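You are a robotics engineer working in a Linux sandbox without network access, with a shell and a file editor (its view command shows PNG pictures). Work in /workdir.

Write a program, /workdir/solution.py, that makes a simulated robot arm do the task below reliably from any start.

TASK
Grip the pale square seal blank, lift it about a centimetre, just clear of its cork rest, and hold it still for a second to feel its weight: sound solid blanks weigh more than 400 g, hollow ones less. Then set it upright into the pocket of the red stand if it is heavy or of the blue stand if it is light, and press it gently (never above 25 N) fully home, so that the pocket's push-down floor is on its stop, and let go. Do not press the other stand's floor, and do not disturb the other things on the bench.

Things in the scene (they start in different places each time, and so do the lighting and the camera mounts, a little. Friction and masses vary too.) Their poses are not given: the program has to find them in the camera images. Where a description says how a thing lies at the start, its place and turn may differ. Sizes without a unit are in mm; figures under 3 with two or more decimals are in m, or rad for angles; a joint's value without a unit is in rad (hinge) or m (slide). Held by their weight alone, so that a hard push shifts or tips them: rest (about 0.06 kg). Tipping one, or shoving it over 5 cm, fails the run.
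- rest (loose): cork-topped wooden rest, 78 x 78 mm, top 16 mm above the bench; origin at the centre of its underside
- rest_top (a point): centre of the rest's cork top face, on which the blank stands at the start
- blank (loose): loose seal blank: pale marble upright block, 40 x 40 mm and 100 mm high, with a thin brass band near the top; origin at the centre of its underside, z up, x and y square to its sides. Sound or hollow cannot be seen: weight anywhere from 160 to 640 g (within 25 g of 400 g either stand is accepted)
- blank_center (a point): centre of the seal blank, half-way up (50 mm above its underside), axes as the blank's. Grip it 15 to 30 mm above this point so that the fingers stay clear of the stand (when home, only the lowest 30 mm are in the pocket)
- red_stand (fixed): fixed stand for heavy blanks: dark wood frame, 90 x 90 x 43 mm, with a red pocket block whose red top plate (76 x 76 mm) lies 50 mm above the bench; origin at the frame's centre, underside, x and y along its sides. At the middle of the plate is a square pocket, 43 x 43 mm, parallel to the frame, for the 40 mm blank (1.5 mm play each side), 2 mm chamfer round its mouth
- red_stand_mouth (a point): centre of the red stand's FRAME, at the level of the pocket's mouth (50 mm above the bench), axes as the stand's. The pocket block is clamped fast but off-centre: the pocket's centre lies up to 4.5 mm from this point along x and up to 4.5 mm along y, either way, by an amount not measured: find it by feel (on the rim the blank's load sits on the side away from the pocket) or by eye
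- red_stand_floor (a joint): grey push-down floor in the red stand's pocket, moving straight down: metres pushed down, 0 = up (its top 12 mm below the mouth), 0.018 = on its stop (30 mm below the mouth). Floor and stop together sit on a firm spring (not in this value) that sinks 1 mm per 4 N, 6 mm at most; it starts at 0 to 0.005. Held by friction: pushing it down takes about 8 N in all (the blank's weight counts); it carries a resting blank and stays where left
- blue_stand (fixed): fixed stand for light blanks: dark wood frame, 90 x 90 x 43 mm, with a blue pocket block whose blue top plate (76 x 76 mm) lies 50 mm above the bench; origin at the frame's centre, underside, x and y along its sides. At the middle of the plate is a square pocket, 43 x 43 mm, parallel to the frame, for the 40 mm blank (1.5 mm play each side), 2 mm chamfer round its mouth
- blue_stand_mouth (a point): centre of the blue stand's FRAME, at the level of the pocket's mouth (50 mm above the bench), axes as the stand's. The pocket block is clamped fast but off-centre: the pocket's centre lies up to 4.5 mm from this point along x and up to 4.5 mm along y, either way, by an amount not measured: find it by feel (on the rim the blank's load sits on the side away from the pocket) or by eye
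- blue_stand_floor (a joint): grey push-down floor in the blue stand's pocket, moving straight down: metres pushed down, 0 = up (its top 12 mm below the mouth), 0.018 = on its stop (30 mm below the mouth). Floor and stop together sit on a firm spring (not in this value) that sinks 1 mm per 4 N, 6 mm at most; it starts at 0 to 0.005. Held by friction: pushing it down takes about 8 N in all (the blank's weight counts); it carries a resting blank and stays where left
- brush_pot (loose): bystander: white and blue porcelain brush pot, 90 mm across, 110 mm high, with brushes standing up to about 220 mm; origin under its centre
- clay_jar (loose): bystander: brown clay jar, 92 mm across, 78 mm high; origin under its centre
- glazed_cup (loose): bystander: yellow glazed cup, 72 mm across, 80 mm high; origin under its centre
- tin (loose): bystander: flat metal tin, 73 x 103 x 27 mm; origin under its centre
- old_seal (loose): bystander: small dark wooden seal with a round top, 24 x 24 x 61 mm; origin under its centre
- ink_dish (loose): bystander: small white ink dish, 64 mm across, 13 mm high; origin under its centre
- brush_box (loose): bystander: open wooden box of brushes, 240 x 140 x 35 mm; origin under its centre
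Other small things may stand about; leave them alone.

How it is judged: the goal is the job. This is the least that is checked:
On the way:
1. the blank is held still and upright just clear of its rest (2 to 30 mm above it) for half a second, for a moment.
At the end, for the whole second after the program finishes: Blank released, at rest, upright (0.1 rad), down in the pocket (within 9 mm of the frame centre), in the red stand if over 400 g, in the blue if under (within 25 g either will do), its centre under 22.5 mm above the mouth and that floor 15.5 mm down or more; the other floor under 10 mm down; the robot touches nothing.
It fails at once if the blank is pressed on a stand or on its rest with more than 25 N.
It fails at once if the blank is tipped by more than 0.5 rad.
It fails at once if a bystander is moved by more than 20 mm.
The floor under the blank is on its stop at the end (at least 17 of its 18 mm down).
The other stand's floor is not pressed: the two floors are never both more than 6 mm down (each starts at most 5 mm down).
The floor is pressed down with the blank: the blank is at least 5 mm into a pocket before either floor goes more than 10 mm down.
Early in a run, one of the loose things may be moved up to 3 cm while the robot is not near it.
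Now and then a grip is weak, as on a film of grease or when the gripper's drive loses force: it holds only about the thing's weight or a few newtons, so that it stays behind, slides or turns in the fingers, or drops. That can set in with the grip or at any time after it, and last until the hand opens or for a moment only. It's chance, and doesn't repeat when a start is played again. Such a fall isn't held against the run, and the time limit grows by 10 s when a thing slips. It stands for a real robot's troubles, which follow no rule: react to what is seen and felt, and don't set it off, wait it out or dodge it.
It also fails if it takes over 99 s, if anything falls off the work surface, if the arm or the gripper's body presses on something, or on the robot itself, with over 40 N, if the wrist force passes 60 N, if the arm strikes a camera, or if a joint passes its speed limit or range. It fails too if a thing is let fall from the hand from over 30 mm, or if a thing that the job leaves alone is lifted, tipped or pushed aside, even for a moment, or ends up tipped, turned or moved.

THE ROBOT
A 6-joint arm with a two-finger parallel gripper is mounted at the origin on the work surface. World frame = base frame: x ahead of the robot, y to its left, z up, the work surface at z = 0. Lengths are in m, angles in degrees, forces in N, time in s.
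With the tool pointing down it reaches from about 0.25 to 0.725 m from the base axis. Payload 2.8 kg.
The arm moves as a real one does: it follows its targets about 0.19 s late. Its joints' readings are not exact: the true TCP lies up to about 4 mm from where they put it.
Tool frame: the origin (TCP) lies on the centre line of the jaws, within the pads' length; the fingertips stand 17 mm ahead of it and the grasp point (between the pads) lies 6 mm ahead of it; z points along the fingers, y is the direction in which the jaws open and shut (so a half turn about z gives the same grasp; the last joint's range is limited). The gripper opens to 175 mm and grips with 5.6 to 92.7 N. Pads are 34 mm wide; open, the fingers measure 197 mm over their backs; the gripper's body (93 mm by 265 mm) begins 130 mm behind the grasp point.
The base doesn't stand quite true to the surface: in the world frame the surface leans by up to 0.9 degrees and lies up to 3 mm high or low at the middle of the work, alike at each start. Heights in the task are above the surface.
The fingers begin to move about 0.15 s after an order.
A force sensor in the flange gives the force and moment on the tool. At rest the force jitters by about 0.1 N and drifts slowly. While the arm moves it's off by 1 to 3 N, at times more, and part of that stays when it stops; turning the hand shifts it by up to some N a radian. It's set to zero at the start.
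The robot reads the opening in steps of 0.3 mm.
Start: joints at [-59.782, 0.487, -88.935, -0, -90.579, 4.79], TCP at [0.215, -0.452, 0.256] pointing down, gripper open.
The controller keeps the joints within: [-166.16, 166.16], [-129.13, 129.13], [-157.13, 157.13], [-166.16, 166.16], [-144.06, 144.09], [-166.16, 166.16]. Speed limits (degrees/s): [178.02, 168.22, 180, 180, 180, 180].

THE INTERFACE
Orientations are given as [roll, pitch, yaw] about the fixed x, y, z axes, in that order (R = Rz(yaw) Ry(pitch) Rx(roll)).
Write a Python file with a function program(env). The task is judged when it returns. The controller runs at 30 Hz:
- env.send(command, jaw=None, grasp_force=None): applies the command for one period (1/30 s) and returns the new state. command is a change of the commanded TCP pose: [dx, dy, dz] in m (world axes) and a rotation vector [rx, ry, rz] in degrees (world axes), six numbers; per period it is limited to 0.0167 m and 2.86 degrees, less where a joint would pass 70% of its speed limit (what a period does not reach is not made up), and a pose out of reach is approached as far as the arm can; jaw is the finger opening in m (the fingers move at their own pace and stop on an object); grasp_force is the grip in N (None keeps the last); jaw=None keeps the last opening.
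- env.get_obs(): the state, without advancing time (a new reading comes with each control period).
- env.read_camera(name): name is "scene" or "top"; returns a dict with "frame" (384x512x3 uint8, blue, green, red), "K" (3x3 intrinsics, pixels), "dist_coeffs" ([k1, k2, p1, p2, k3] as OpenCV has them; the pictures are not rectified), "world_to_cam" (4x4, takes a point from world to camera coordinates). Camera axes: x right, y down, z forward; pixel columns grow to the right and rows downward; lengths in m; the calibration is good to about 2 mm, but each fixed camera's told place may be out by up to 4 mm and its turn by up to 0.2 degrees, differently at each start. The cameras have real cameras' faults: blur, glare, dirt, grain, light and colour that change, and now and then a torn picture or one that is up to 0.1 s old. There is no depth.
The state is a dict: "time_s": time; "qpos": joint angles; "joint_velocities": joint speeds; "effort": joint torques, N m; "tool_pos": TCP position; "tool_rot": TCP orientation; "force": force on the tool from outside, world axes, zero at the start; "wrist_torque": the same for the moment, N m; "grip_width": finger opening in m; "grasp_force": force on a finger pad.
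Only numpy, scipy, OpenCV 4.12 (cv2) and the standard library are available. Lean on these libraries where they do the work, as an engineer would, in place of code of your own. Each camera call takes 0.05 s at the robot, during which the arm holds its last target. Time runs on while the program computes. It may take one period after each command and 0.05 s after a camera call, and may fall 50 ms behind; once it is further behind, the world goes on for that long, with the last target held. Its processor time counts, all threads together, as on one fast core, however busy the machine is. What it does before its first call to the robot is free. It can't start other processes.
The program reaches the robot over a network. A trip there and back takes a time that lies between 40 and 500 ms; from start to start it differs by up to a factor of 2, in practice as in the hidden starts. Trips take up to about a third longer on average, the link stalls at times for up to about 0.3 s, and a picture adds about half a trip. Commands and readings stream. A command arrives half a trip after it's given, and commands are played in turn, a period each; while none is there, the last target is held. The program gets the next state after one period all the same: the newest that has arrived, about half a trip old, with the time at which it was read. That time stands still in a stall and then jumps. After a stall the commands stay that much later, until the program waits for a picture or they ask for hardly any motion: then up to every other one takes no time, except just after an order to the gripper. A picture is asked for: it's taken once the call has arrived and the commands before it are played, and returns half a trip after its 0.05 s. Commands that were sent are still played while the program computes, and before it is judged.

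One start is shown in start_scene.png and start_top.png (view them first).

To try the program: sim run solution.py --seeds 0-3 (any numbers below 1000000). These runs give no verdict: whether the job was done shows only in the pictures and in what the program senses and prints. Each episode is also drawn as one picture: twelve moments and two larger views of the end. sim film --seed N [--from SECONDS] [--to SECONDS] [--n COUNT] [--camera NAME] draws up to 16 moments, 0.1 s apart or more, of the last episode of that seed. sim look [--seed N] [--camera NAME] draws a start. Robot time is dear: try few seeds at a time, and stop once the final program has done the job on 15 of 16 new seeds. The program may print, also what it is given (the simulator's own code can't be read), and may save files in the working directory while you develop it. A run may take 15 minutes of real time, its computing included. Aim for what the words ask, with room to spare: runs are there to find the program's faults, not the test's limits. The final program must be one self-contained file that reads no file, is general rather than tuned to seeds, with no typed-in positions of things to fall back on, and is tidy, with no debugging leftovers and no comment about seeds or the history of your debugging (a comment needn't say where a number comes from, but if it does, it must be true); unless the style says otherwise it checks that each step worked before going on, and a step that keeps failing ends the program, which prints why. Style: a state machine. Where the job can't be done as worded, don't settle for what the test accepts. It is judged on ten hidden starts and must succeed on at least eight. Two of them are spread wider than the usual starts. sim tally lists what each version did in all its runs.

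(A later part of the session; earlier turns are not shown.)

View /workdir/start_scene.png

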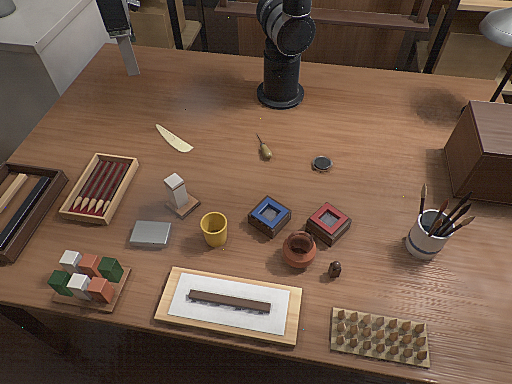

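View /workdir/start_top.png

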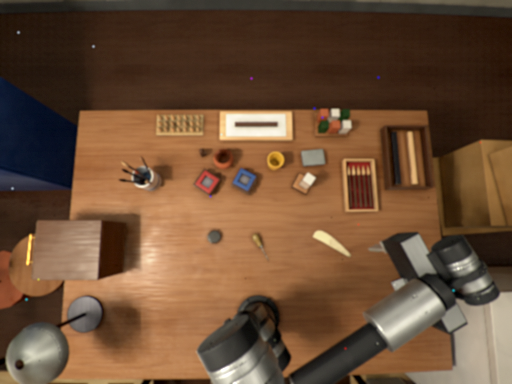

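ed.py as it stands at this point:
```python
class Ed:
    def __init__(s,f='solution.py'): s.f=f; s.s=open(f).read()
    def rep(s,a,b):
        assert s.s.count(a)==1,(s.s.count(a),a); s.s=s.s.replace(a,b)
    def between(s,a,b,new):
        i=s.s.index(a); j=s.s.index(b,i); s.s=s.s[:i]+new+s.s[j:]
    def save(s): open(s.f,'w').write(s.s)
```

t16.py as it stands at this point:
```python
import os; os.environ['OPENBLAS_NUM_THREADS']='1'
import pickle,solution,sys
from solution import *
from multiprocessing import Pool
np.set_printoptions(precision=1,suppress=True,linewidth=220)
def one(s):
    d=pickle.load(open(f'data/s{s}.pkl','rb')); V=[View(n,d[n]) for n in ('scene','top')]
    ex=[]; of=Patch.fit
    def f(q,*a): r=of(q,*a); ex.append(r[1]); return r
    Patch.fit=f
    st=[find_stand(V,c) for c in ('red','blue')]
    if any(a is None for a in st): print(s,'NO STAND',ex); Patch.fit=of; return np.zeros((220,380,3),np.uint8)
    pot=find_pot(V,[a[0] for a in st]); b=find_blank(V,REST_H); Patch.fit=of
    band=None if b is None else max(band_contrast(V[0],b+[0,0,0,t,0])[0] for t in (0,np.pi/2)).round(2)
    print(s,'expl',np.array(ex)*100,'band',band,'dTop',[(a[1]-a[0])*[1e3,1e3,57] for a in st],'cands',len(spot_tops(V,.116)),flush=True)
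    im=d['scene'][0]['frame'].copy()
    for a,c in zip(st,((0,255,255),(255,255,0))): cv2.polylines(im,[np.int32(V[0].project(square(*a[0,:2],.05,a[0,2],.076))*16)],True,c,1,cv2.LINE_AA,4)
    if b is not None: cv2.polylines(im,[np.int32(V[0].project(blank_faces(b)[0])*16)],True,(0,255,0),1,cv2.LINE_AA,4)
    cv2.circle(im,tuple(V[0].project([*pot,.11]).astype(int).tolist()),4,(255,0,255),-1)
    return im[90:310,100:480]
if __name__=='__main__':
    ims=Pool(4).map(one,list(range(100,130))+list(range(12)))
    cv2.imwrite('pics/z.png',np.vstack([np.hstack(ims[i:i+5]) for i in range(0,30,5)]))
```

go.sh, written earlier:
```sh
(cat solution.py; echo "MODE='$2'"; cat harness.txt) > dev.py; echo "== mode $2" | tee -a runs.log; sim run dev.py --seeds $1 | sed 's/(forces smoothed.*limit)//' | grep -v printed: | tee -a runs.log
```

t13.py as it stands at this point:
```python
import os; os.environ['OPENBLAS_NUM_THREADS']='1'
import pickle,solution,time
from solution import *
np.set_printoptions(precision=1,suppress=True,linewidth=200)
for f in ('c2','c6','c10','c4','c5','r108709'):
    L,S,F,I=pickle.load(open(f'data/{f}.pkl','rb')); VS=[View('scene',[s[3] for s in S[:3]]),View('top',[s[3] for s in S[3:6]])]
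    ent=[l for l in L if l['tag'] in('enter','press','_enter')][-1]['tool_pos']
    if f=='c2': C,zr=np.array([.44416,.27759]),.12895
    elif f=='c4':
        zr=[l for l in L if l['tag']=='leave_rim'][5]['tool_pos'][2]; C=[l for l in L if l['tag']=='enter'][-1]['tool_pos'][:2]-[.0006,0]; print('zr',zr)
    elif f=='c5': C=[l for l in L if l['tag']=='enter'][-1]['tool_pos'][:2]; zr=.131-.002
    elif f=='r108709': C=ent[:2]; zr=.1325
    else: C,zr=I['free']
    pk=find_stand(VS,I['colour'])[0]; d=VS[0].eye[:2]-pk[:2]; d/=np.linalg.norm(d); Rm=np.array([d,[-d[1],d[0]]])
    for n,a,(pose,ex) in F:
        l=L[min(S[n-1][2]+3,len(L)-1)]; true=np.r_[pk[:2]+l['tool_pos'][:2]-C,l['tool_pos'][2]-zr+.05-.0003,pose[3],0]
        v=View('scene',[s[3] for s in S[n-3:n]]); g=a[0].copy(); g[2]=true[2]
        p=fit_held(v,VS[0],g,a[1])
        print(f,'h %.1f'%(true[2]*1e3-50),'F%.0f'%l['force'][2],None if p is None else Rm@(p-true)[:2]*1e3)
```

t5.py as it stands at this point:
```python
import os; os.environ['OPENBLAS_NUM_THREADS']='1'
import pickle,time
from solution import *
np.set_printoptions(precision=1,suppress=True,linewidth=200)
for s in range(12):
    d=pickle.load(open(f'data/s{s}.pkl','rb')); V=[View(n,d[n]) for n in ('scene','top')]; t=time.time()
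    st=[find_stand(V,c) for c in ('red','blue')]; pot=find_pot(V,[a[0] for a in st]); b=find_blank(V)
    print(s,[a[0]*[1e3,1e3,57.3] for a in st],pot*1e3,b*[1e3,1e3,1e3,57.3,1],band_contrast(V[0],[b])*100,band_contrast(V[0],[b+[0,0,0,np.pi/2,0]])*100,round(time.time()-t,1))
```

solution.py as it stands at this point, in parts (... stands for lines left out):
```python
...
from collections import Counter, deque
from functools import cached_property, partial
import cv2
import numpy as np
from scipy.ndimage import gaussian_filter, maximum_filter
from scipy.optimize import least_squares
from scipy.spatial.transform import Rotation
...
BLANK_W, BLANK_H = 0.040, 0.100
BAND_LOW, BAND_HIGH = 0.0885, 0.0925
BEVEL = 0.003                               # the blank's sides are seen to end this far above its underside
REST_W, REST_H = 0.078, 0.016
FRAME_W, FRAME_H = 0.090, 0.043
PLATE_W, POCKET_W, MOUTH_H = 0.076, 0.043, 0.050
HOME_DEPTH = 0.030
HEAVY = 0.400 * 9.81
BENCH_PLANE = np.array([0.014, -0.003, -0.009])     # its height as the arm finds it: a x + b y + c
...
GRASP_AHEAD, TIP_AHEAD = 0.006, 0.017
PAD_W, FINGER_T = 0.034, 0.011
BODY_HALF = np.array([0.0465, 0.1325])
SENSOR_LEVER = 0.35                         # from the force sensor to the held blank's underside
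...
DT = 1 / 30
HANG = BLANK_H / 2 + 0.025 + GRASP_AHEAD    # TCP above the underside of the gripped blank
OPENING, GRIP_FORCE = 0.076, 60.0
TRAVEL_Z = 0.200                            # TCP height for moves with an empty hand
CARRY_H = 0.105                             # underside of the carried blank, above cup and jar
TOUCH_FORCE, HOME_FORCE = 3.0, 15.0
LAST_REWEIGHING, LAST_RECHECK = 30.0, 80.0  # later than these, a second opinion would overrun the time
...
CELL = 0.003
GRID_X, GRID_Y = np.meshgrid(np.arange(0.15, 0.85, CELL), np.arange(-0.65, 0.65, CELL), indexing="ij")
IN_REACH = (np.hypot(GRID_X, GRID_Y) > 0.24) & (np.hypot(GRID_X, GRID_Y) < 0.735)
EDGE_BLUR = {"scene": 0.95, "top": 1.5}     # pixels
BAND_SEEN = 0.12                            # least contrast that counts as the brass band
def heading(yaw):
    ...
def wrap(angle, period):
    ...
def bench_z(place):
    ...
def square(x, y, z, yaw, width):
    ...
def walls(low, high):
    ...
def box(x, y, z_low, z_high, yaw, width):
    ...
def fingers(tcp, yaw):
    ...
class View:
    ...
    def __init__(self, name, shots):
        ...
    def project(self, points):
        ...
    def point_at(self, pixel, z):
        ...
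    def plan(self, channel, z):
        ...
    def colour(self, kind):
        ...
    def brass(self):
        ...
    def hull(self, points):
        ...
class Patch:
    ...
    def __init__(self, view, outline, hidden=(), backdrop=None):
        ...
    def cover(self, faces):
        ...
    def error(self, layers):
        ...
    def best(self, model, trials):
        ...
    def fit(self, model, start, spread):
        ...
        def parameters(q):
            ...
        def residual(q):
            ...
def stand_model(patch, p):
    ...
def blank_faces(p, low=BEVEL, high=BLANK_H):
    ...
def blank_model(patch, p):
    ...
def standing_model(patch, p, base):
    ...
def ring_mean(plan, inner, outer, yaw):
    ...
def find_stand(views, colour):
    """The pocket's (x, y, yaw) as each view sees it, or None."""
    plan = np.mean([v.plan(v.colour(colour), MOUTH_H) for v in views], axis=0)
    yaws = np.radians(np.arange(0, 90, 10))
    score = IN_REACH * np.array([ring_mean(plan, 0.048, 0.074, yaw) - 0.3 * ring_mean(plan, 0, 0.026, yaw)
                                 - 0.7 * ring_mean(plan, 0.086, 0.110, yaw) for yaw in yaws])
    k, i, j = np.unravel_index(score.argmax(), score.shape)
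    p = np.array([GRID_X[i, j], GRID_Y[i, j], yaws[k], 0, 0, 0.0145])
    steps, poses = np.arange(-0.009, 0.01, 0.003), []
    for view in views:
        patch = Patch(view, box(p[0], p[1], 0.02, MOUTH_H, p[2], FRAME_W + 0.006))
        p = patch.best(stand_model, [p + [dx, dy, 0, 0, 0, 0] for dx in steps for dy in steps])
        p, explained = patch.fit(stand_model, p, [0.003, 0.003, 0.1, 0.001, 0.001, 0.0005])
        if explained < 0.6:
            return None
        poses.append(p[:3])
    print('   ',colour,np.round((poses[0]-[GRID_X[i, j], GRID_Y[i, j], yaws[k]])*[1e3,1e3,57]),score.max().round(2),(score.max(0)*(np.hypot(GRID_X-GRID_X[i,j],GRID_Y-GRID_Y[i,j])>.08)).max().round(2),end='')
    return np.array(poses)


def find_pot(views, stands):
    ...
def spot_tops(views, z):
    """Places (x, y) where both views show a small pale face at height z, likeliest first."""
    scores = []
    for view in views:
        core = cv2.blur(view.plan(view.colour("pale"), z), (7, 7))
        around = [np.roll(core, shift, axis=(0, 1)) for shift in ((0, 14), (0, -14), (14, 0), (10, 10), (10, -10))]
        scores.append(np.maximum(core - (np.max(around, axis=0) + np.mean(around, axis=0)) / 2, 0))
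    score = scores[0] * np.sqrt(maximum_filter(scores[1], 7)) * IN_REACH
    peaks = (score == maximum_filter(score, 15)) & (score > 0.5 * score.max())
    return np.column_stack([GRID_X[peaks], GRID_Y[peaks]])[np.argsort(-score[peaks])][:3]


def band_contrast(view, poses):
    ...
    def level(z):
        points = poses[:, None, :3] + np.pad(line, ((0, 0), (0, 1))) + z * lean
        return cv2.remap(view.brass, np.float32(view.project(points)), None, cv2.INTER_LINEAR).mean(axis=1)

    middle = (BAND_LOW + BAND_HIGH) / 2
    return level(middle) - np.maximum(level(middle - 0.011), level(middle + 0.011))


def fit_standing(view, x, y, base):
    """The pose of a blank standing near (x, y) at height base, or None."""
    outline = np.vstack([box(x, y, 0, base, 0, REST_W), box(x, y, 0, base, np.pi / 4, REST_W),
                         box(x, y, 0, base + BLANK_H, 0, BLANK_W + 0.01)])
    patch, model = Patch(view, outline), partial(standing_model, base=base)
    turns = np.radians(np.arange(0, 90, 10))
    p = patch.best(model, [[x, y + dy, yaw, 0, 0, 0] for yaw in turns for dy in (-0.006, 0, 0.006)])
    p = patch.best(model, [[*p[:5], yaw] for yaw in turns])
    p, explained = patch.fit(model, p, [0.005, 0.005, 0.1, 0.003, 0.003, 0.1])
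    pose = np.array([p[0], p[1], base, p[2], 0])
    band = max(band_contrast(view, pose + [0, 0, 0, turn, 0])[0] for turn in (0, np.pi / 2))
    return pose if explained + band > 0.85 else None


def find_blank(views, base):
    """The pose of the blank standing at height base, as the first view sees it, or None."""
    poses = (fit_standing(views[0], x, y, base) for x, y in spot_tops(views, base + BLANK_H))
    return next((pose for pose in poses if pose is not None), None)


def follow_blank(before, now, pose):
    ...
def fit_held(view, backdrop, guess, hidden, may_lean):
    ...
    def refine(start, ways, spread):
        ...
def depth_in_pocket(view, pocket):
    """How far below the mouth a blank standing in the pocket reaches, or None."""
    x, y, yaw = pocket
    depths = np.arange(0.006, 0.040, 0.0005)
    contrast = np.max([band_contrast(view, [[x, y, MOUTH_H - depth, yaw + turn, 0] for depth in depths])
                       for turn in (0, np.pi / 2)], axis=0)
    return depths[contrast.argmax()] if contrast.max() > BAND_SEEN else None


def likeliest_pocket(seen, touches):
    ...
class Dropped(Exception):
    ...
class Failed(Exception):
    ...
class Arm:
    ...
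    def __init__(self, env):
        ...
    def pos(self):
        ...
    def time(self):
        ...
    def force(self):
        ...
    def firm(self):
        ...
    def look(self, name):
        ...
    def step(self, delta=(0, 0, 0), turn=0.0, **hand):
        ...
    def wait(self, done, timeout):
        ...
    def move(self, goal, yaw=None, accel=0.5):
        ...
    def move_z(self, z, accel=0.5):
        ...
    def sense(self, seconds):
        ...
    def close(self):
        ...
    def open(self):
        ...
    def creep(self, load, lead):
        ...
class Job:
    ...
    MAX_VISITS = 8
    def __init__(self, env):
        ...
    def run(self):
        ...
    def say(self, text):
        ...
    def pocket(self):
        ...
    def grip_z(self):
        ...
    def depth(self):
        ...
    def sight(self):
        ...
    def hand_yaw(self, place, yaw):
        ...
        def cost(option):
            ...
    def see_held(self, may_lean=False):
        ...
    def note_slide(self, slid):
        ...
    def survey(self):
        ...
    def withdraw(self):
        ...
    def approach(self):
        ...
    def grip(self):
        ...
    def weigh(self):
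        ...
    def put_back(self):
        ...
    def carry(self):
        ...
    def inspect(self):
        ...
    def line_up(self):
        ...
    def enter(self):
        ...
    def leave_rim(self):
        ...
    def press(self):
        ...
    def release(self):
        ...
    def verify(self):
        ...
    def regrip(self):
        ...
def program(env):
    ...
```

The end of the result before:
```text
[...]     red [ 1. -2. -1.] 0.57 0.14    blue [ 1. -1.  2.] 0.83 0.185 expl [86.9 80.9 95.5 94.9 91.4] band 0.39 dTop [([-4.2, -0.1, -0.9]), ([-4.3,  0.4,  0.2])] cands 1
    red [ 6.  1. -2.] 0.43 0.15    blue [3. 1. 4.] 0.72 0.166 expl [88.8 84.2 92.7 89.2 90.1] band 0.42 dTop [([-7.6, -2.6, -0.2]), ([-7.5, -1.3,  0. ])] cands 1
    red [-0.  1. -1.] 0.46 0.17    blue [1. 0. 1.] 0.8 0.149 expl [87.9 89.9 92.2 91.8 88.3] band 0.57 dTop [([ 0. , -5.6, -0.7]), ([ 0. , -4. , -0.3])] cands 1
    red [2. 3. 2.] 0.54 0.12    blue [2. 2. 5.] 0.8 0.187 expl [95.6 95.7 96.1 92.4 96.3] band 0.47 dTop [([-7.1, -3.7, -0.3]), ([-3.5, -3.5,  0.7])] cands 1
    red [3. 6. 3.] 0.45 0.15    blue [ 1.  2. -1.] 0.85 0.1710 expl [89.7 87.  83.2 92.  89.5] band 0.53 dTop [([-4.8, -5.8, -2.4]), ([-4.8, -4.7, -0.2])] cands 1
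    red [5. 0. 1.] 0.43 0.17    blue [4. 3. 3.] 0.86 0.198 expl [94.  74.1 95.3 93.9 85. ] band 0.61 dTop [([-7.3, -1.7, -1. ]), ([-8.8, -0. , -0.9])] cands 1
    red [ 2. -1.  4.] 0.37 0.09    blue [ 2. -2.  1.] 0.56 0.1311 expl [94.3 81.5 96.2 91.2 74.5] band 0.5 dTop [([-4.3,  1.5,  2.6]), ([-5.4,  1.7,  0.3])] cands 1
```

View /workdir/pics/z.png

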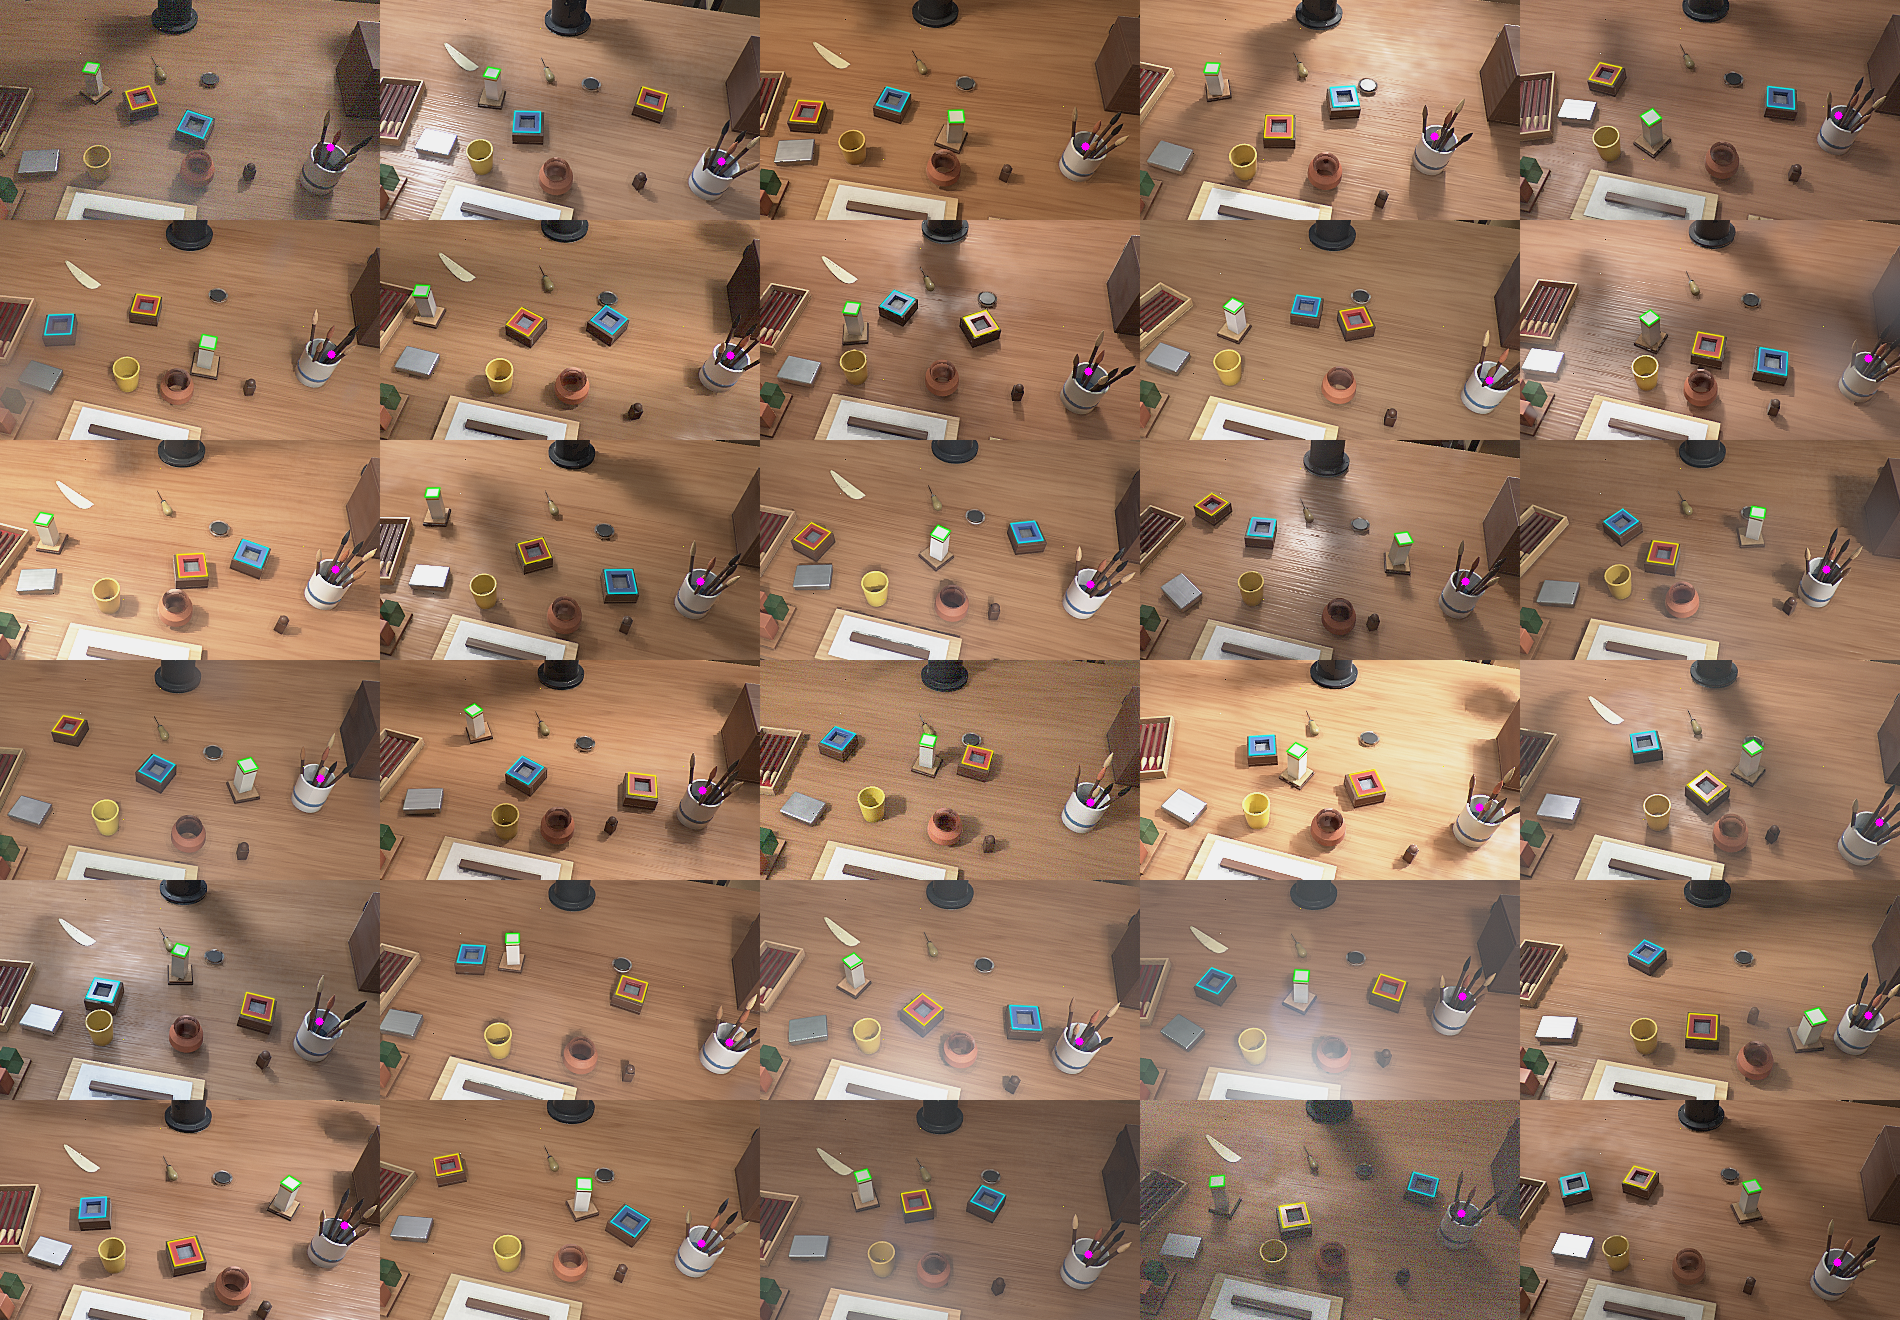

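```bash
cd /workdir; python3 - <<'E'
from ed import Ed
e=Ed()
e.between("        patch = Patch(view, box(p[0], p[1], 0.02","    return np.array(poses)",'''        patch = Patch(view, box(p[0], p[1], 0.02, MOUTH_H, p[2], FRAME_W))
        p = patch.best(stand_model, [p + [dx, dy, 0, 0, 0, 0] for dx in steps for dy in steps])
        patch = Patch(view, square(p[0], p[1], MOUTH_H, p[2], PLATE_W - 0.006))
        p, explained = patch.fit(stand_model, p, [0.003, 0.003, 0.1, 0.001, 0.001, 0.0005])
        if explained < 0.5:
            return None
        poses.append(p[:3])
''')
e.rep("maximum_filter(scores[1], 7)","maximum_filter(scores[1], 11)")
e.save()
E
python3 t16.py | sed 's/array//g' | sort -n
sed -i "s/p=fit_held(v,VS\[0\],g,a\[1\])/g[4]=0; p=fit_held(v,VS[0],g,a[1],False)/; s/,'c5','r108709')/,'c5')/" t13.py; python3 t13.py | grep -v "h -0"
```

```text
0 expl [93.6 88.7 94.6 90.8 91.2] band 0.41 dTop [([ 5.3,  0.4, -0.2]), ([ 4.9,  1.7, -1.1])] cands 1
1 expl [94.  93.  94.8 96.4 84.4] band 0.55 dTop [([-8.5,  5. ,  0.1]), ([-8.4,  4.5,  0.3])] cands 1
2 expl [94.3 95.7 95.2 90.  87.1] band 0.57 dTop [([-2.7, -1.4,  0.2]), ([-1.2, -6.1, -1.3])] cands 1
3 expl [94.7 92.7 93.3 88.6 88.5] band 0.54 dTop [([-1.3, -3.6,  0.5]), ([-3.7, -3. , -0.8])] cands 1
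4 expl [90.9 91.6 94.3 91.6 91. ] band 0.38 dTop [([-1.7, -0.7, -1. ]), ([-2.8, -1.4,  0.1])] cands 2
5 expl [90.8 94.5 94.6 97.4 91.4] band 0.39 dTop [([-4.4,  2.2, -0.4]), ([-5.1,  1.4, -0.1])] cands 1
6 expl [84.4 84.3 90.7 94.8 89.7] band 0.42 dTop [([-7.3, -2.5, -1.5]), ([-8.3, -1.6, -0. ])] cands 1
7 expl [96.1 97.3 96.5 95.8 96.3] band 0.47 dTop [([-5.8, -3.5,  0.1]), ([-3.3, -3.5,  0.2])] cands 2
8 expl [94.5 89.4 94.5 93.8 84.8] band 0.61 dTop [([-8.2, -1.3, -0.2]), ([-10. ,  -0.6,  -0.1])] cands 2
9 expl [90.7 92.8 93.1 93.3 88.5] band 0.57 dTop [([ 4.1, -5.4, -1.6]), ([-0.2, -2.8, -0.4])] cands 1
10 expl [90.7 90.8 96.6 95.2 89.3] band 0.53 dTop [([-4.8, -5.5, -0.2]), ([-4.8, -4.5, -0.1])] cands 1
11 expl [93.6 92.3 93.7 95.3 74.5] band 0.5 dTop [([-4.5,  1.5,  1.9]), ([-5.8,  1.4, -0.1])] cands 1
100 expl [94.1 94.5 91.7 93.9 87.4] band 0.5 dTop [([-2.4, -8.5,  0.4]), ([-4.2, -6.9,  0.1])] cands 1
101 expl [91.5 89.6 91.7 94.2 88. ] band 0.62 dTop [([-9. , -0.7,  0. ]), ([-4.9, -1.1,  2.4])] cands 1
102 expl [93.  95.4 95.6 93.6 83.1] band 0.64 dTop [([ 3.4,  0.6, -0.3]), ([ 1.7,  0.8, -0.5])] cands 2
103 expl [91.7 92.4 92.4 95.8 89.9] band 0.57 dTop [([-3.5,  9.9, -0.1]), ([-6.2, 11.5,  0.2])] cands 1
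104 expl [91.8 93.7 95.  96.7 87.2] band 0.49 dTop [([-8.9, -1.8, -0.1]), ([-13. ,  -0.1,   0.3])] cands 1
105 expl [96.2 95.2 89.2 98.1 87.3] band 0.5 dTop [([5.5, 8.2, 0.9]), ([ 8. , 11.2, -0.9])] cands 1
106 expl [95.8 95.6 92.6 96.  84.3] band 0.6 dTop [([-1.8, -0.4,  0. ]), ([-2.6, -2. ,  1.4])] cands 1
107 expl [93.5 87.5 93.7 92.5 87.3] band 0.51 dTop [([-8.3, -2.5,  0.6]), ([-8.9, -6.4,  0.5])] cands 1
108 expl [95.6 97.5 95.7 96.4 95.5] band 0.49 dTop [([ 0.5, -2.9, -0.3]), ([-0.3, -3.9,  1.3])] cands 1
109 expl [93.3 95.5 93.  96.1 90.2] band 0.5 dTop [([-4.5, -9.6,  0.6]), ([ -5.8, -11. ,  -0.1])] cands 1
110 expl [90.5 89.9 93.7 94.6 71.5] band 0.59 dTop [([-15.5,  -3.3,  -0.3]), ([-19.5,  -1.3,   0.5])] cands 1
111 expl [92.7 84.8 93.8 94.3 77.8] band 0.66 dTop [([-3.1, -6.4, -0.9]), ([-1.5, -7. , -0.7])] cands 1
112 expl [93.9 92.1 97.  97.2 95.7] band 0.47 dTop [([-1.3,  8.5,  1.6]), ([-8.3,  4.7, -0.6])] cands 2
113 expl [92.4 89.9 93.9 95.7 89.8] band 0.53 dTop [([ 0.7, -1. ,  0.8]), ([ 2.7, -0.5, -0.1])] cands 1
114 expl [91.5 94.3 97.1 93.9 87.6] band 0.46 dTop [([-4.3, -9.1,  0.9]), ([-4.6, -9.6,  0.2])] cands 2
115 expl [96.6 94.6 96.6 94.8 95.6] band 0.52 dTop [([-11.1,   5.1,  -1.2]), ([-9.4,  4.4,  0. ])] cands 1
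116 expl [95.1 89.5 95.9 92.7 87.8] band 0.48 dTop [([-5.3, -4.8,  2.3]), ([-6.5,  0.7, -1.1])] cands 1
117 expl [85.4 93.2 96.  94.3 86.7] band 0.54 dTop [([-3.6,  3. , -0.1]), ([-4.8,  3.9, -0.1])] cands 1
118 expl [92.5 88.5 88.1 94.2 82. ] band 0.58 dTop [([-3.6,  0.6,  0.9]), ([-3.9,  1. ,  1.1])] cands 1
119 expl [91.3 94.7 94.8 93.9 90.5] band 0.45 dTop [([0.7, 8.3, 0.3]), ([-1.4,  7.2, -0.2])] cands 1
120 expl [93.7 92.4 95.1 94.4 75.4] band 0.22 dTop [([-4.4, -2.8, -0.2]), ([-1.5, -4.3,  0.7])] cands 2
121 expl [89.7 89.2 95.8 93.7 95.9] band 0.45 dTop [([-12.4,  -9.5,   2.5]), ([-8.1, -9.4, -0.2])] cands 1
122 expl [93.7 94.7 94.7 93.3 94. ] band 0.57 dTop [([-10.5,  -4.8,  -0.8]), ([-9.2, -4.3, -0.2])] cands 1
123 expl [94.1 94.2 95.8 93.8 88.2] band 0.62 dTop [([-2.9,  1.8,  0.9]), ([1.2, 1.7, 1.6])] cands 2
124 expl [92.3 95.  92.4 96.9 92.1] band 0.42 dTop [([ 8.5, -6.4, -0.7]), ([ 2.7, -7.1,  0.3])] cands 1
125 expl [94.7 89.9 94.1 95.4 83.4] band 0.59 dTop [([-4.7,  4. ,  0.4]), ([-4. ,  1.1,  0.4])] cands 1
126 expl [86.4 87.3 96.9 94.8 94.2] band 0.58 dTop [([-0.5, -8. ,  4.4]), ([-3.4, -7.9,  0.6])] cands 2
127 expl [93.1 94.9 96.4 94.3 93.8] band 0.59 dTop [([0.5, 1.6, 0.4]), ([-0.1,  0.2,  0.5])] cands 1
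128 expl [86.2 93.6 92.5 97.5 82.5] band 0.34 dTop [([-2. , -3.3,  0.3]), ([-9.5, -3.6, -0.5])] cands 1
129 expl [92.9 95.4 90.4 94.4 81.9] band 0.53 dTop [([-9.7,  4.5,  0. ]), ([-6.3,  2.5,  1.2])] cands 1
c2 h 57.0 F-5 [ 0.5 -1. ]
c2 h 14.0 F-5 [ 0.1 -0.5]
c2 h 13.7 F-6 [ 0.1 -0.6]
c6 h 54.1 F-5 [-0.7 -0.2]
c6 h 11.1 F-4 [-1.8 -0.6]
c6 h 5.1 F-5 [-1.3 -0.5]
c6 h 12.6 F-6 [-1.3 -0.9]
c6 h 20.1 F-5 [-0.7 -1. ]
c6 h 5.0 F-5 [-1.8 -0.7]
c10 h 49.2 F-6 [ 0.7 -1. ]
c10 h 6.1 F-6 [-0.3 -1.5]
c10 h 6.4 F-6 [-0.1 -1.4]
c10 h 13.8 F-6 [-0.  -1.3]
c10 h 21.3 F-6 [ 0.2 -1.4]
c10 h 5.0 F-7 [-0.9 -1.1]
zr 0.12876584934546825
c4 h 60.0 F-2 [ 0.9 -0.8]
c4 h 17.0 F-2 [ 0.2 -0.2]
c5 h 55.0 F-2 [-0.6  0.4]
c5 h 12.0 F-2 [-0.6  0.3]
```

```bash
cd /workdir; python3 - <<'E'
from ed import Ed
e=Ed()
e.rep('''    p = patch.best(model, [[*p[:5], yaw] for yaw in turns])
''','''    p = patch.best(model, [[*p[:5], yaw] for yaw in turns])
    p = patch.best(model, [p + [dx, dy, 0, -dx, -dy, 0] for dx in np.arange(-0.009, 0.01, 0.003) for dy in (-0.003, 0, 0.003)])
''')
e.save()
E
cat > t17.py <<'E'
import os; os.environ['OPENBLAS_NUM_THREADS']='1'
import pickle
from solution import *
from multiprocessing import Pool
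np.set_printoptions(precision=1,suppress=True,linewidth=220)
def one(s):
    d=pickle.load(open(f'data/s{s}.pkl','rb')); V=[View(n,d[n]) for n in ('scene','top')]; o=[]
    for c in ('red','blue'):
        a,b=find_stand(V,c); r=[]
        for v,g in zip(V,(a,b)):
            p,_=Patch(v,box(*g[:2],.02,MOUTH_H,g[2],FRAME_W)).fit(stand_model,[*g,0,0,.0145],[.003,.003,.1,.002,.002,.001]); r.append(p[:3])
        o.append(np.r_[(r[0]-a)[:2]*1e3,np.degrees([r[0][2]-a[2],b[2]-a[2],r[1][2]-a[2]])])
    b=find_blank(V,REST_H); band=max(band_contrast(V[0],b+[0,0,0,t,0])[0] for t in (0,np.pi/2))
    if abs(np.array(o)[:,:3]).max()>1 or abs(np.array(o)[:,3:]).max()>2 or band<.4: print(s,*o,round(band,2))
    return o
if __name__=='__main__':
    R=np.vstack(Pool(4).map(one,list(range(100,130))+list(range(12)))); print(R.mean(0),R.std(0))
E
python3 t17.py
```

```text
112 [1.2 0.2 0.5 1.6 1.7] [ 0.2 -0.2  0.3 -0.6 -0.2] 0.47
124 [ 0.3  0.   0.2 -0.7 -2.1] [ 0.  -0.1 -0.   0.3  0.7] 0.42
126 [-0.4 -0.3 -0.   4.4  0.4] [ 0.1  0.1 -0.3  0.7  1.4] 0.58
105 [-0.1  0.1 -0.3  0.9  1.5] [-0.2  0.9 -1.  -0.9 -1.6] 0.5
121 [ 0.8 -0.1 -0.1  2.5  3.2] [ 0.1  0.2 -0.  -0.2 -0.4] 0.45
4 [-0.5 -0.2 -0.3 -1.  -0.8] [-0.1 -0.3  0.4  0.1 -0.2] 0.38
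5 [-0.2 -0.1  0.2 -0.4  0.3] [-0.2 -0.  -0.2 -0.1  0.2] 0.39
111 [ 0.2  0.1 -0.1 -0.9 -0.5] [ 1.4  0.  -0.6 -0.7 -0.2] 0.66
120 [-0.  -0.2 -0.3 -0.2  0. ] [-0.2 -0.1  0.1  0.7  1. ] 0.21
128 [-0.1  0.   0.   0.3  0.4] [ 0.  -0.1 -0.2 -0.5 -0.8] 0.34
101 [ 0.1  0.1 -0.3  0.  -0.1] [-0.2 -0.4  1.7  2.4  2.4] 0.61
116 [-0.3  0.2 -0.5  2.4  0.6] [-0.3 -0.2  0.4 -1.1  0.1] 0.48
10 [-0.2  0.3 -0.2 -0.2 -2.5] [ 0.4  0.   0.1 -0.1 -0.1] 0.53
11 [0.2 0.  0.1 1.9 2.3] [-0.2 -0.   0.  -0.1  0.3] 0.51
[-0.   0.   0.   0.2  0.2] [0.3 0.2 0.4 0.9 1. ]
```

```bash
cd /workdir; cat > t18.py <<'E'
import pickle
from solution import *
d=pickle.load(open('data/s120.pkl','rb')); V=[View(n,d[n]) for n in ('scene','top')]
C=spot_tops(V,.116); print(C)
ims=[]
for x,y in (C[0],C[0]+[.009,0],C[0]-[.009,0]):
    b=fit_standing(V[0],x,y,REST_H); print(b,[band_contrast(V[0],b+[0,0,0,t,0]) for t in (0,np.pi/2)])
    u,w=V[0].project([*C[0],.06]).astype(int); im=cv2.resize(d['scene'][0]['frame'][w-32:w+32,u-28:u+28],None,fx=9,fy=9,interpolation=cv2.INTER_CUBIC)
    for f in blank_faces(b): cv2.polylines(im,[np.int32((V[0].project(f)-[u-28,w-32]+.5)*9)],True,(0,255,0))
    ims.append(im)
cv2.imwrite('pics/z.png',np.hstack(ims))
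E
python3 t18.py
```

View /workdir/pics/z.png

```text
[[0.459 0.058]
 [0.624 0.388]]
[0.45059936 0.05160038 0.016      0.28120266 0.        ] [array([0.2059499], dtype=float32), array([-0.14623332], dtype=float32)]
Traceback (most recent call last):
  File "/workdir/t18.py", line 7, in <module>
    b=fit_standing(V[0],x,y,REST_H); print(b,[band_contrast(V[0],b+[0,0,0,t,0]) for t in (0,np.pi/2)])
                                                                 ~^~~~~~~~~~~~
TypeError: unsupported operand type(s) for +: 'NoneType' and 'list'
```

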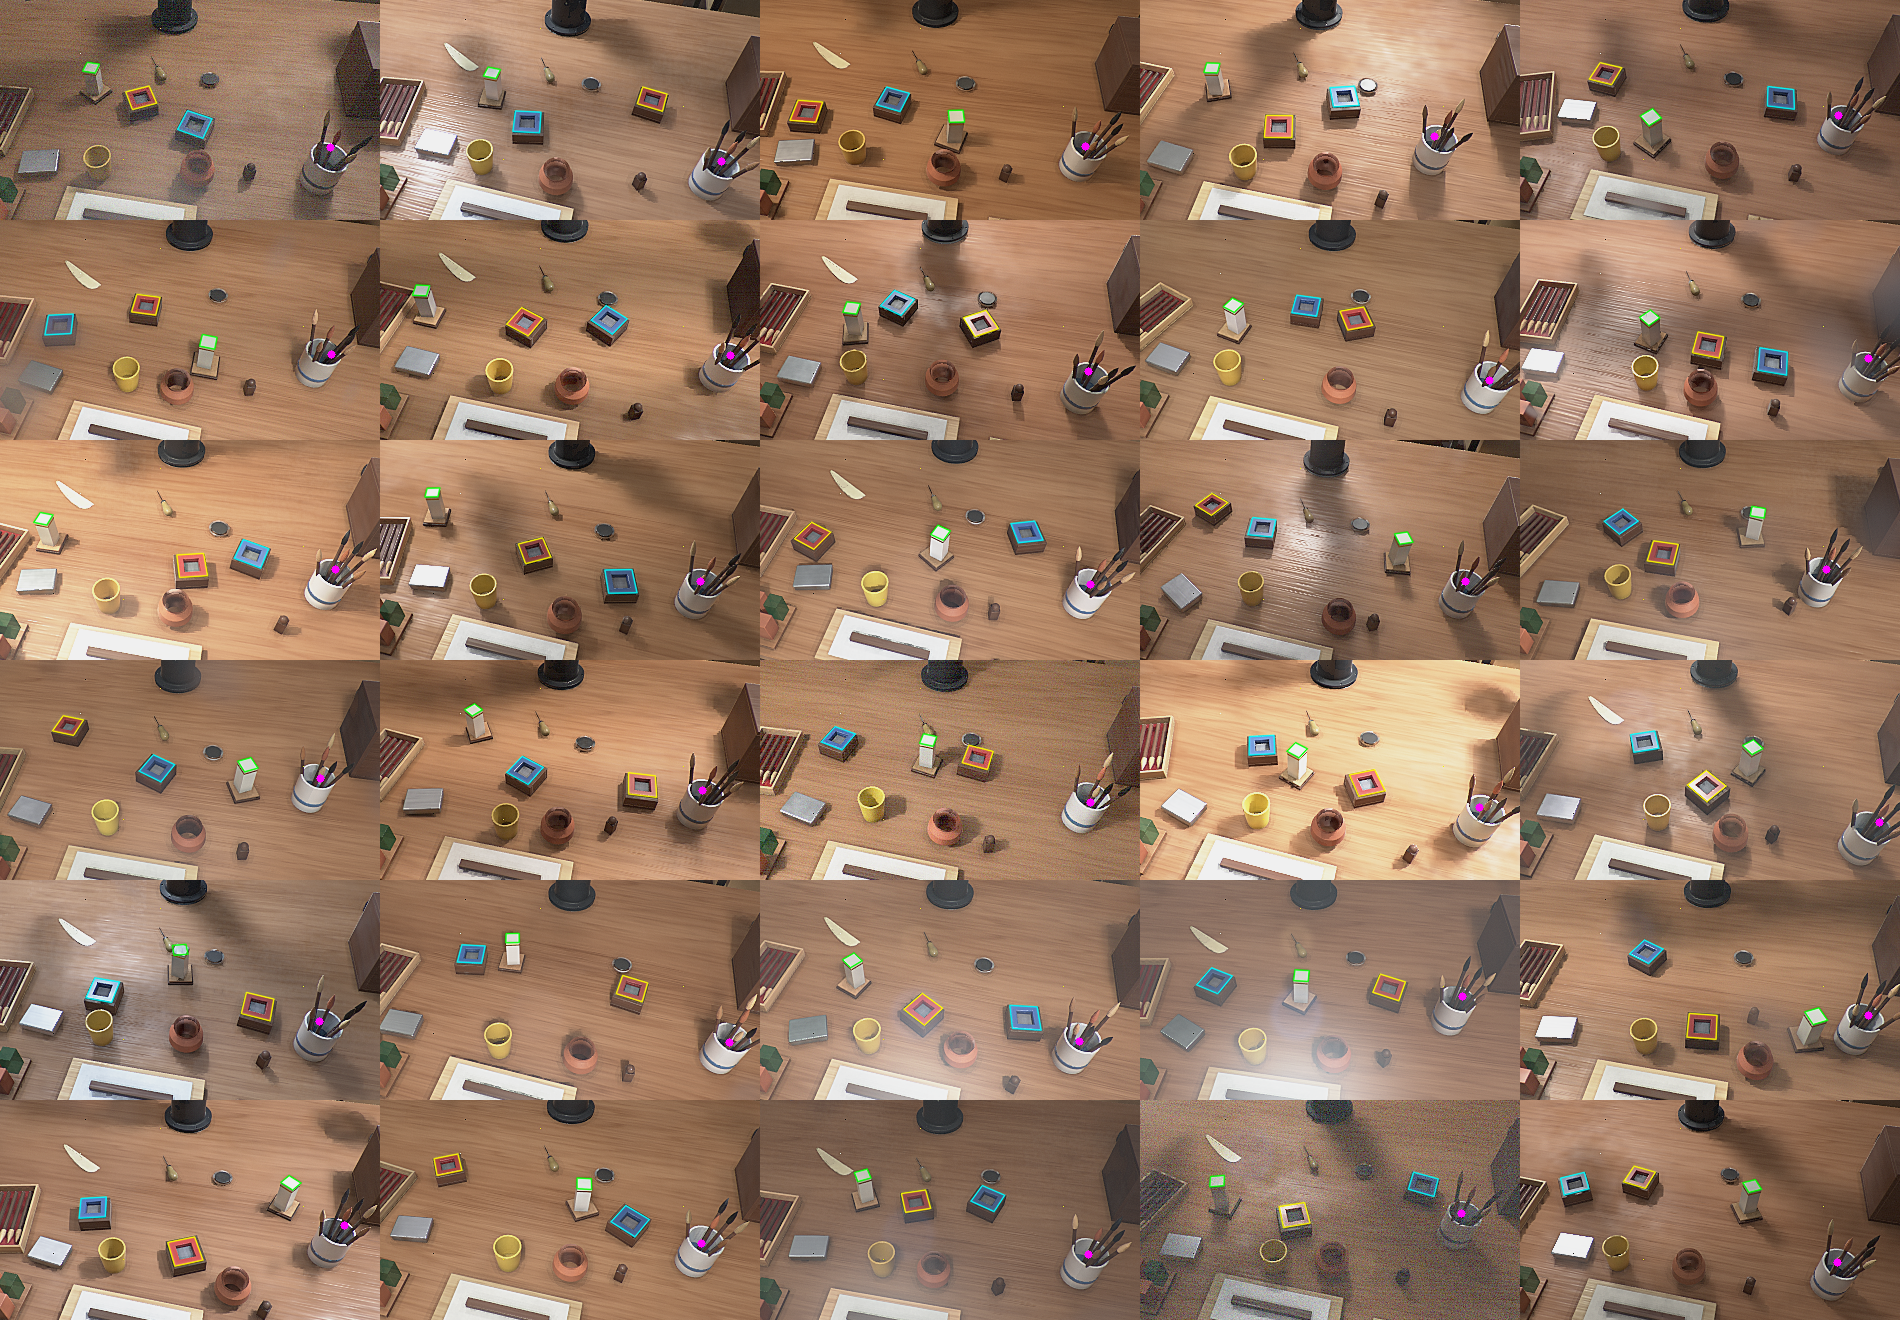

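```bash
cd /workdir; python3 - <<'E'
from ed import Ed
e=Ed()
e.between("def fit_standing","def find_blank",'''def best_band(view, poses):
    """The band's contrast for each pose of a blank that no finger covers, on its clearer side."""
    return np.max([band_contrast(view, np.array(poses) + [0, 0, 0, turn, 0]) for turn in (0, np.pi / 2)], axis=0)


def fit_standing(view, x, y, base):
    """The pose of a blank standing near (x, y) at height base, or None."""
    turns, shifts = np.radians(np.arange(0, 90, 10)), np.arange(-0.02, 0.02, 0.001)
    bands = np.array([best_band(view, [[x + dx, y, base, yaw, 0] for dx in shifts]) for yaw in turns])
    starts = x + shifts[bands.argmax(axis=1)] * (bands.max(axis=1) > BAND_SEEN)
    outline = np.vstack([box(x, y, 0, base, 0, REST_W), box(x, y, 0, base, np.pi / 4, REST_W),
                         box(x, y, 0, base + BLANK_H, 0, BLANK_W + 0.016)])
    patch, model = Patch(view, outline), partial(standing_model, base=base)
    p = patch.best(model, [[start, y + dy, yaw, 0, 0, 0] for start, yaw in zip(starts, turns)
                           for dy in np.arange(-0.009, 0.01, 0.003)])
    p = patch.best(model, [[*p[:5], yaw] for yaw in turns])
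    p, explained = patch.fit(model, p, [0.005, 0.005, 0.1, 0.003, 0.003, 0.1])
    pose = np.array([p[0], p[1], base, p[2], 0])
    return pose if explained + best_band(view, [pose])[0] > 0.85 else None


''')
e.rep('''    contrast = np.max([band_contrast(view, [[x, y, MOUTH_H - depth, yaw + turn, 0] for depth in depths])
                       for turn in (0, np.pi / 2)], axis=0)
''','''    contrast = best_band(view, [[x, y, MOUTH_H - depth, yaw, 0] for depth in depths])
''')
e.between("        patch = Patch(view, box(p[0], p[1], 0.02","    return np.array(poses)",'''        whole = Patch(view, box(p[0], p[1], 0.02, MOUTH_H, p[2], FRAME_W))
        p = whole.best(stand_model, [p + [dx, dy, 0, 0, 0, 0] for dx in steps for dy in steps])
        plate = Patch(view, square(p[0], p[1], MOUTH_H, p[2], PLATE_W - 0.006))
        fits, explained = zip(*(patch.fit(stand_model, p, [0.003, 0.003, 0.1, 0.001, 0.001, 0.0005])
                                for patch in (whole, plate)))
        if max(explained) < 0.6:
            return None
        poses.append(np.average(fits, axis=0, weights=1 / (1.05 - np.array(explained)) ** 2)[:3])
''')
e.save()
E
python3 t16.py | sed 's/array//g' | sort -n | cut -c1-150 | awk '{print}' | grep -E "^(120|121|4|5|110|11|128|101) |None|NO"; python3 - <<'E'
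import pickle,glob
from solution import *
out=[]
for s in list(range(100,130))+list(range(12)):
    d=pickle.load(open(f'data/s{s}.pkl','rb')); V=[View(n,d[n]) for n in ('scene','top')]
    C=spot_tops(V,.116); b=find_blank(V,REST_H); out.append((s,round(float(best_band(V[0],[b])[0]),2),[fit_standing(V[0],*c,REST_H) is not None for c in C]))
print(out)
E
```

```text
4 expl [92.7 90.9 86.1 91.3 95.6 94.3 87.8 93.2 91. ] band 0.38 dTop [([-1.2, -0.7, -0.9]), ([-2.3, -1.8, -0.3])] cands 2
5 expl [88.6 90.8 84.4 94.3 95.9 94.6 94.4 97.2 91.3] band 0.39 dTop [([-4.2,  1.8, -0.5]), ([-4.9,  1.1,  0. ])] cands 1
11 expl [94.9 93.6 81.1 90.6 96.1 93.7 91.4 95.2 89. ] band 0.51 dTop [([-4.4,  1.5,  1.8]), ([-5.4,  1.6, -0.1])] cands 1
101 expl [94.1 91.5 85.1 89.8 93.9 91.7 95.2 93.8 84.4] band 0.61 dTop [([-8.9, -0.5,  0.1]), ([-4.4, -0.6,  1.5])] cands 1
110 expl [90.6 90.5 80.5 91.1 93.5 93.7 94.7 94.8 70.3] band 0.59 dTop [([-15.8,  -2.1,   0.4]), ([-19.5,  -1.1,   0.1])] cands 1
120 expl [95.6 93.7 86.5 91.1 88.8 95.1 95.  94.5 79.8] band 0.6 dTop [([-3.4, -2. , -0. ]), ([-1.5, -3.9,  1. ])] cands 2
121 expl [67.5 89.7 89.6 90.5 95.1 95.8 94.3 93.7 95.7] band 0.45 dTop [([-12.7, -10.1,   2.8]), ([ -8.1, -10. ,  -0.6])] cands 1
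128 expl [89.8 86.2 91.8 92.5 94.4 92.5 95.2 97.5 82.3] band 0.34 dTop [([-1.2, -3.6,  0.3]), ([-9.6, -3.5, -0.5])] cands 1
[(100, 0.5, [True]), (101, 0.61, [True]), (102, 0.64, [True, False]), (103, 0.57, [True]), (104, 0.49, [True]), (105, 0.5, [True]), (106, 0.6, [True]), (107, 0.51, [True]), (108, 0.49, [True]), (109, 0.5, [True]), (110, 0.59, [True]), (111, 0.66, [True]), (112, 0.47, [True, False]), (113, 0.53, [True]), (114, 0.5, [True, False]), (115, 0.52, [True]), (116, 0.5, [True]), (117, 0.54, [True]), (118, 0.58, [True]), (119, 0.45, [True]), (120, 0.6, [True, False]), (121, 0.45, [True]), (122, 0.57, [True]), (123, 0.62, [True, False]), (124, 0.42, [True]), (125, 0.59, [True]), (126, 0.58, [True, False]), (127, 0.59, [True]), (128, 0.34, [True]), (129, 0.52, [True]), (0, 0.41, [True]), (1, 0.55, [True]), (2, 0.56, [True]), (3, 0.54, [True]), (4, 0.38, [True, False]), (5, 0.39, [True]), (6, 0.42, [True]), (7, 0.47, [True, False]), (8, 0.61, [True, False]), (9, 0.57, [True]), (10, 0.53, [True]), (11, 0.51, [True])]
```

```bash
cd /workdir; python3 - <<'E'
from ed import Ed
h=Ed('harness.txt')
h.rep("        r=_f(*a)\n","        r=_f(*a)\n        if MODE=='miss' and r is not None: r=r+[.003,-.003,0,0,0]\n")
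h.rep("N[t]==150","N[t]==165")
h.save()
E
sh go.sh 3,110,116,124; sh go.sh 7 weakpress; sh go.sh 2 dropenter; sh go.sh 8 miss
```

```text
== mode 
seed 3: ran (55.38 s, 1.88 s of it while the program computed)
  peaks : {'wrist_N': 13.44, 'joint_speed': 0.37}
     20.9 s  weighed 289 g
          held [-2.1 -3.   0. ]
          held [-0.4  0.   0. ]
     47.6 s  pressed with 16.4 N, 33.6 mm deep
     53.9 s  the blank is home in the blue stand, seen 29.5 mm deep
    ID 108709 rest [0.544 0.25 ] pocket [0.596 0.007 0.02 ] shift [0.9 0.9] minpad 60 maxload 17.0
seed 110: ran (57.65 s, 1.94 s of it while the program computed)
  peaks : {'wrist_N': 12.04, 'joint_speed': 0.21}
     20.0 s  weighed 567 g
          held [ 6.5 -1.   0. ]
          held [-0.5 -0.   0. ]
     49.9 s  pressed with 16.9 N, 34.7 mm deep
     56.1 s  the blank is home in the red stand, seen 30.0 mm deep
    ID 087182 rest [ 0.538 -0.316] pocket [0.577 0.115 0.244] shift [-15.   0.] minpad 60 maxload 17.5
seed 116: ran (54.45 s, 1.93 s of it while the program computed)
  peaks : {'wrist_N': 11.4, 'joint_speed': 0.47}
     20.4 s  weighed 560 g
          held [ 3.8 -6.1  0. ]
          held [-1.4  0.3  0. ]
     46.9 s  pressed with 16.7 N, 34.2 mm deep
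     53.0 s  the blank is home in the red stand, seen 30.5 mm deep
    ID 088134 rest [ 0.4   -0.208] pocket [0.532 0.325 0.054] shift [-5.3  4.9] minpad 60 maxload 17.4
seed 124: ran (54.08 s, 1.92 s of it while the program computed)
  peaks : {'wrist_N': 14.49, 'joint_speed': 0.35}
     21.0 s  weighed 282 g
          held [4.5 3.7 0. ]
          held [-1.6 -0.9  0. ]
     46.5 s  pressed with 17.6 N, 34.8 mm deep
     52.6 s  the blank is home in the blue stand, seen 29.0 mm deep
    ID 108866 rest [0.621 0.367] pocket [ 0.412 -0.129  1.169] shift [-0.6 -6.6] minpad 60 maxload 18.3
seed 3 drawn, picture: /workdir/pics/film_81_3.png
seed 110 drawn, picture: /workdir/pics/film_81_110.png
seed 116 drawn, picture: /workdir/pics/film_81_116.png
seed 124 drawn, picture: /workdir/pics/film_81_124.png
4 run
== mode weakpress
seed 7: ran (73.13 s, 1.79 s of it while the program computed)
  peaks : {'wrist_N': 14.84, 'joint_speed': 0.31}
     19.5 s  weighed 182 g
          held [ 3.7 -4.2  0. ]
          held [-0.6 -0.1  0. ]
     54.0 s  pressed with 12.0 N, 42.6 mm deep
     57.3 s  the blank is not pressed home, seen 30.5 mm deep
     65.4 s  pressed with 16.2 N, 33.9 mm deep
     71.7 s  the blank is home in the blue stand, seen 30.5 mm deep
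    ID 102254 rest [ 0.445 -0.262] pocket [0.494 0.045 1.302] shift [-5.8  2.1] minpad 6 maxload 17.0
seed 7 drawn, picture: /workdir/pics/film_82_7.png
1 run
== mode dropenter
seed 2: ran (86.51 s, 1.82 s of it while the program computed)
  peaks : {'wrist_N': 9.76, 'joint_speed': 0.36}
     19.2 s  weighed 527 g
          held [ 5.1 -2.   0. ]
          held [-0.1  0.6  0. ]
          held [-1.3  0.8  0. ]
     35.9 s  on the rim; moving by [-2.4  0.4] mm
          held [-2.1  1.6  0. ]
     43.1 s  on the rim; moving by [-0.7 -1.9] mm
          held [1.1 1.1 0. ]
     54.1 s  on the rim; moving by [-0.6  3.3] mm
     85.0 s  stopped: the blank does not go down
    ID 117148 rest [ 0.478 -0.086] pocket [0.451 0.279 1.038] shift [-6.9 -0.6] minpad 0 maxload 8.6
seed 2 drawn, picture: /workdir/pics/film_83_2.png
1 run
== mode miss
seed 8: ran (92.47 s, 1.73 s of it while the program computed)
  peaks : {'wrist_N': 6.44, 'joint_speed': 0.33}
     19.1 s  weighed 293 g
          held [ 8.4 -6.2  0. ]
          held [-0.7 -0.1  0. ]
          held [-1.6 -0.2  0. ]
     36.2 s  on the rim; moving by [-0.8 -1.7] mm
          held [-2.6 -0.2  0. ]
     44.1 s  on the rim; moving by [-1.7 -1.4] mm
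          held [-2.8 -0.1  0. ]
     51.7 s  on the rim; moving by [3.1 0.8] mm
          held [-5.7  0.3  0. ]
     59.4 s  the blank has slid -6 mm in the fingers
     59.4 s  on the rim; moving by [2.9 2.1] mm
          held [-4.8  0.9  0. ]
     66.4 s  the blank has slid -5 mm in the fingers
     66.4 s  on the rim; moving by [5.2 0. ] mm
          held [9.1 0.  0. ]
     73.8 s  the blank has slid 9 mm in the fingers
     73.8 s  on the rim; moving by [-6.5 -2.6] mm
          held [-6.8  0.5  0. ]
     82.2 s  the blank has slid -7 mm in the fingers
     82.2 s  on the rim; moving by [3.  2.2] mm
          held [-2.9  1.1  0. ]
     88.6 s  on the rim; moving by [-0.3 -2.4] mm
     91.0 s  stopped: step 'enter' keeps failing
    ID 106015 rest [ 0.498 -0.059] pocket [0.511 0.175 1.279] shift [-4.   5.6] minpad 60 maxload 9.9
seed 8 drawn, picture: /workdir/pics/film_84_8.png
1 run
```

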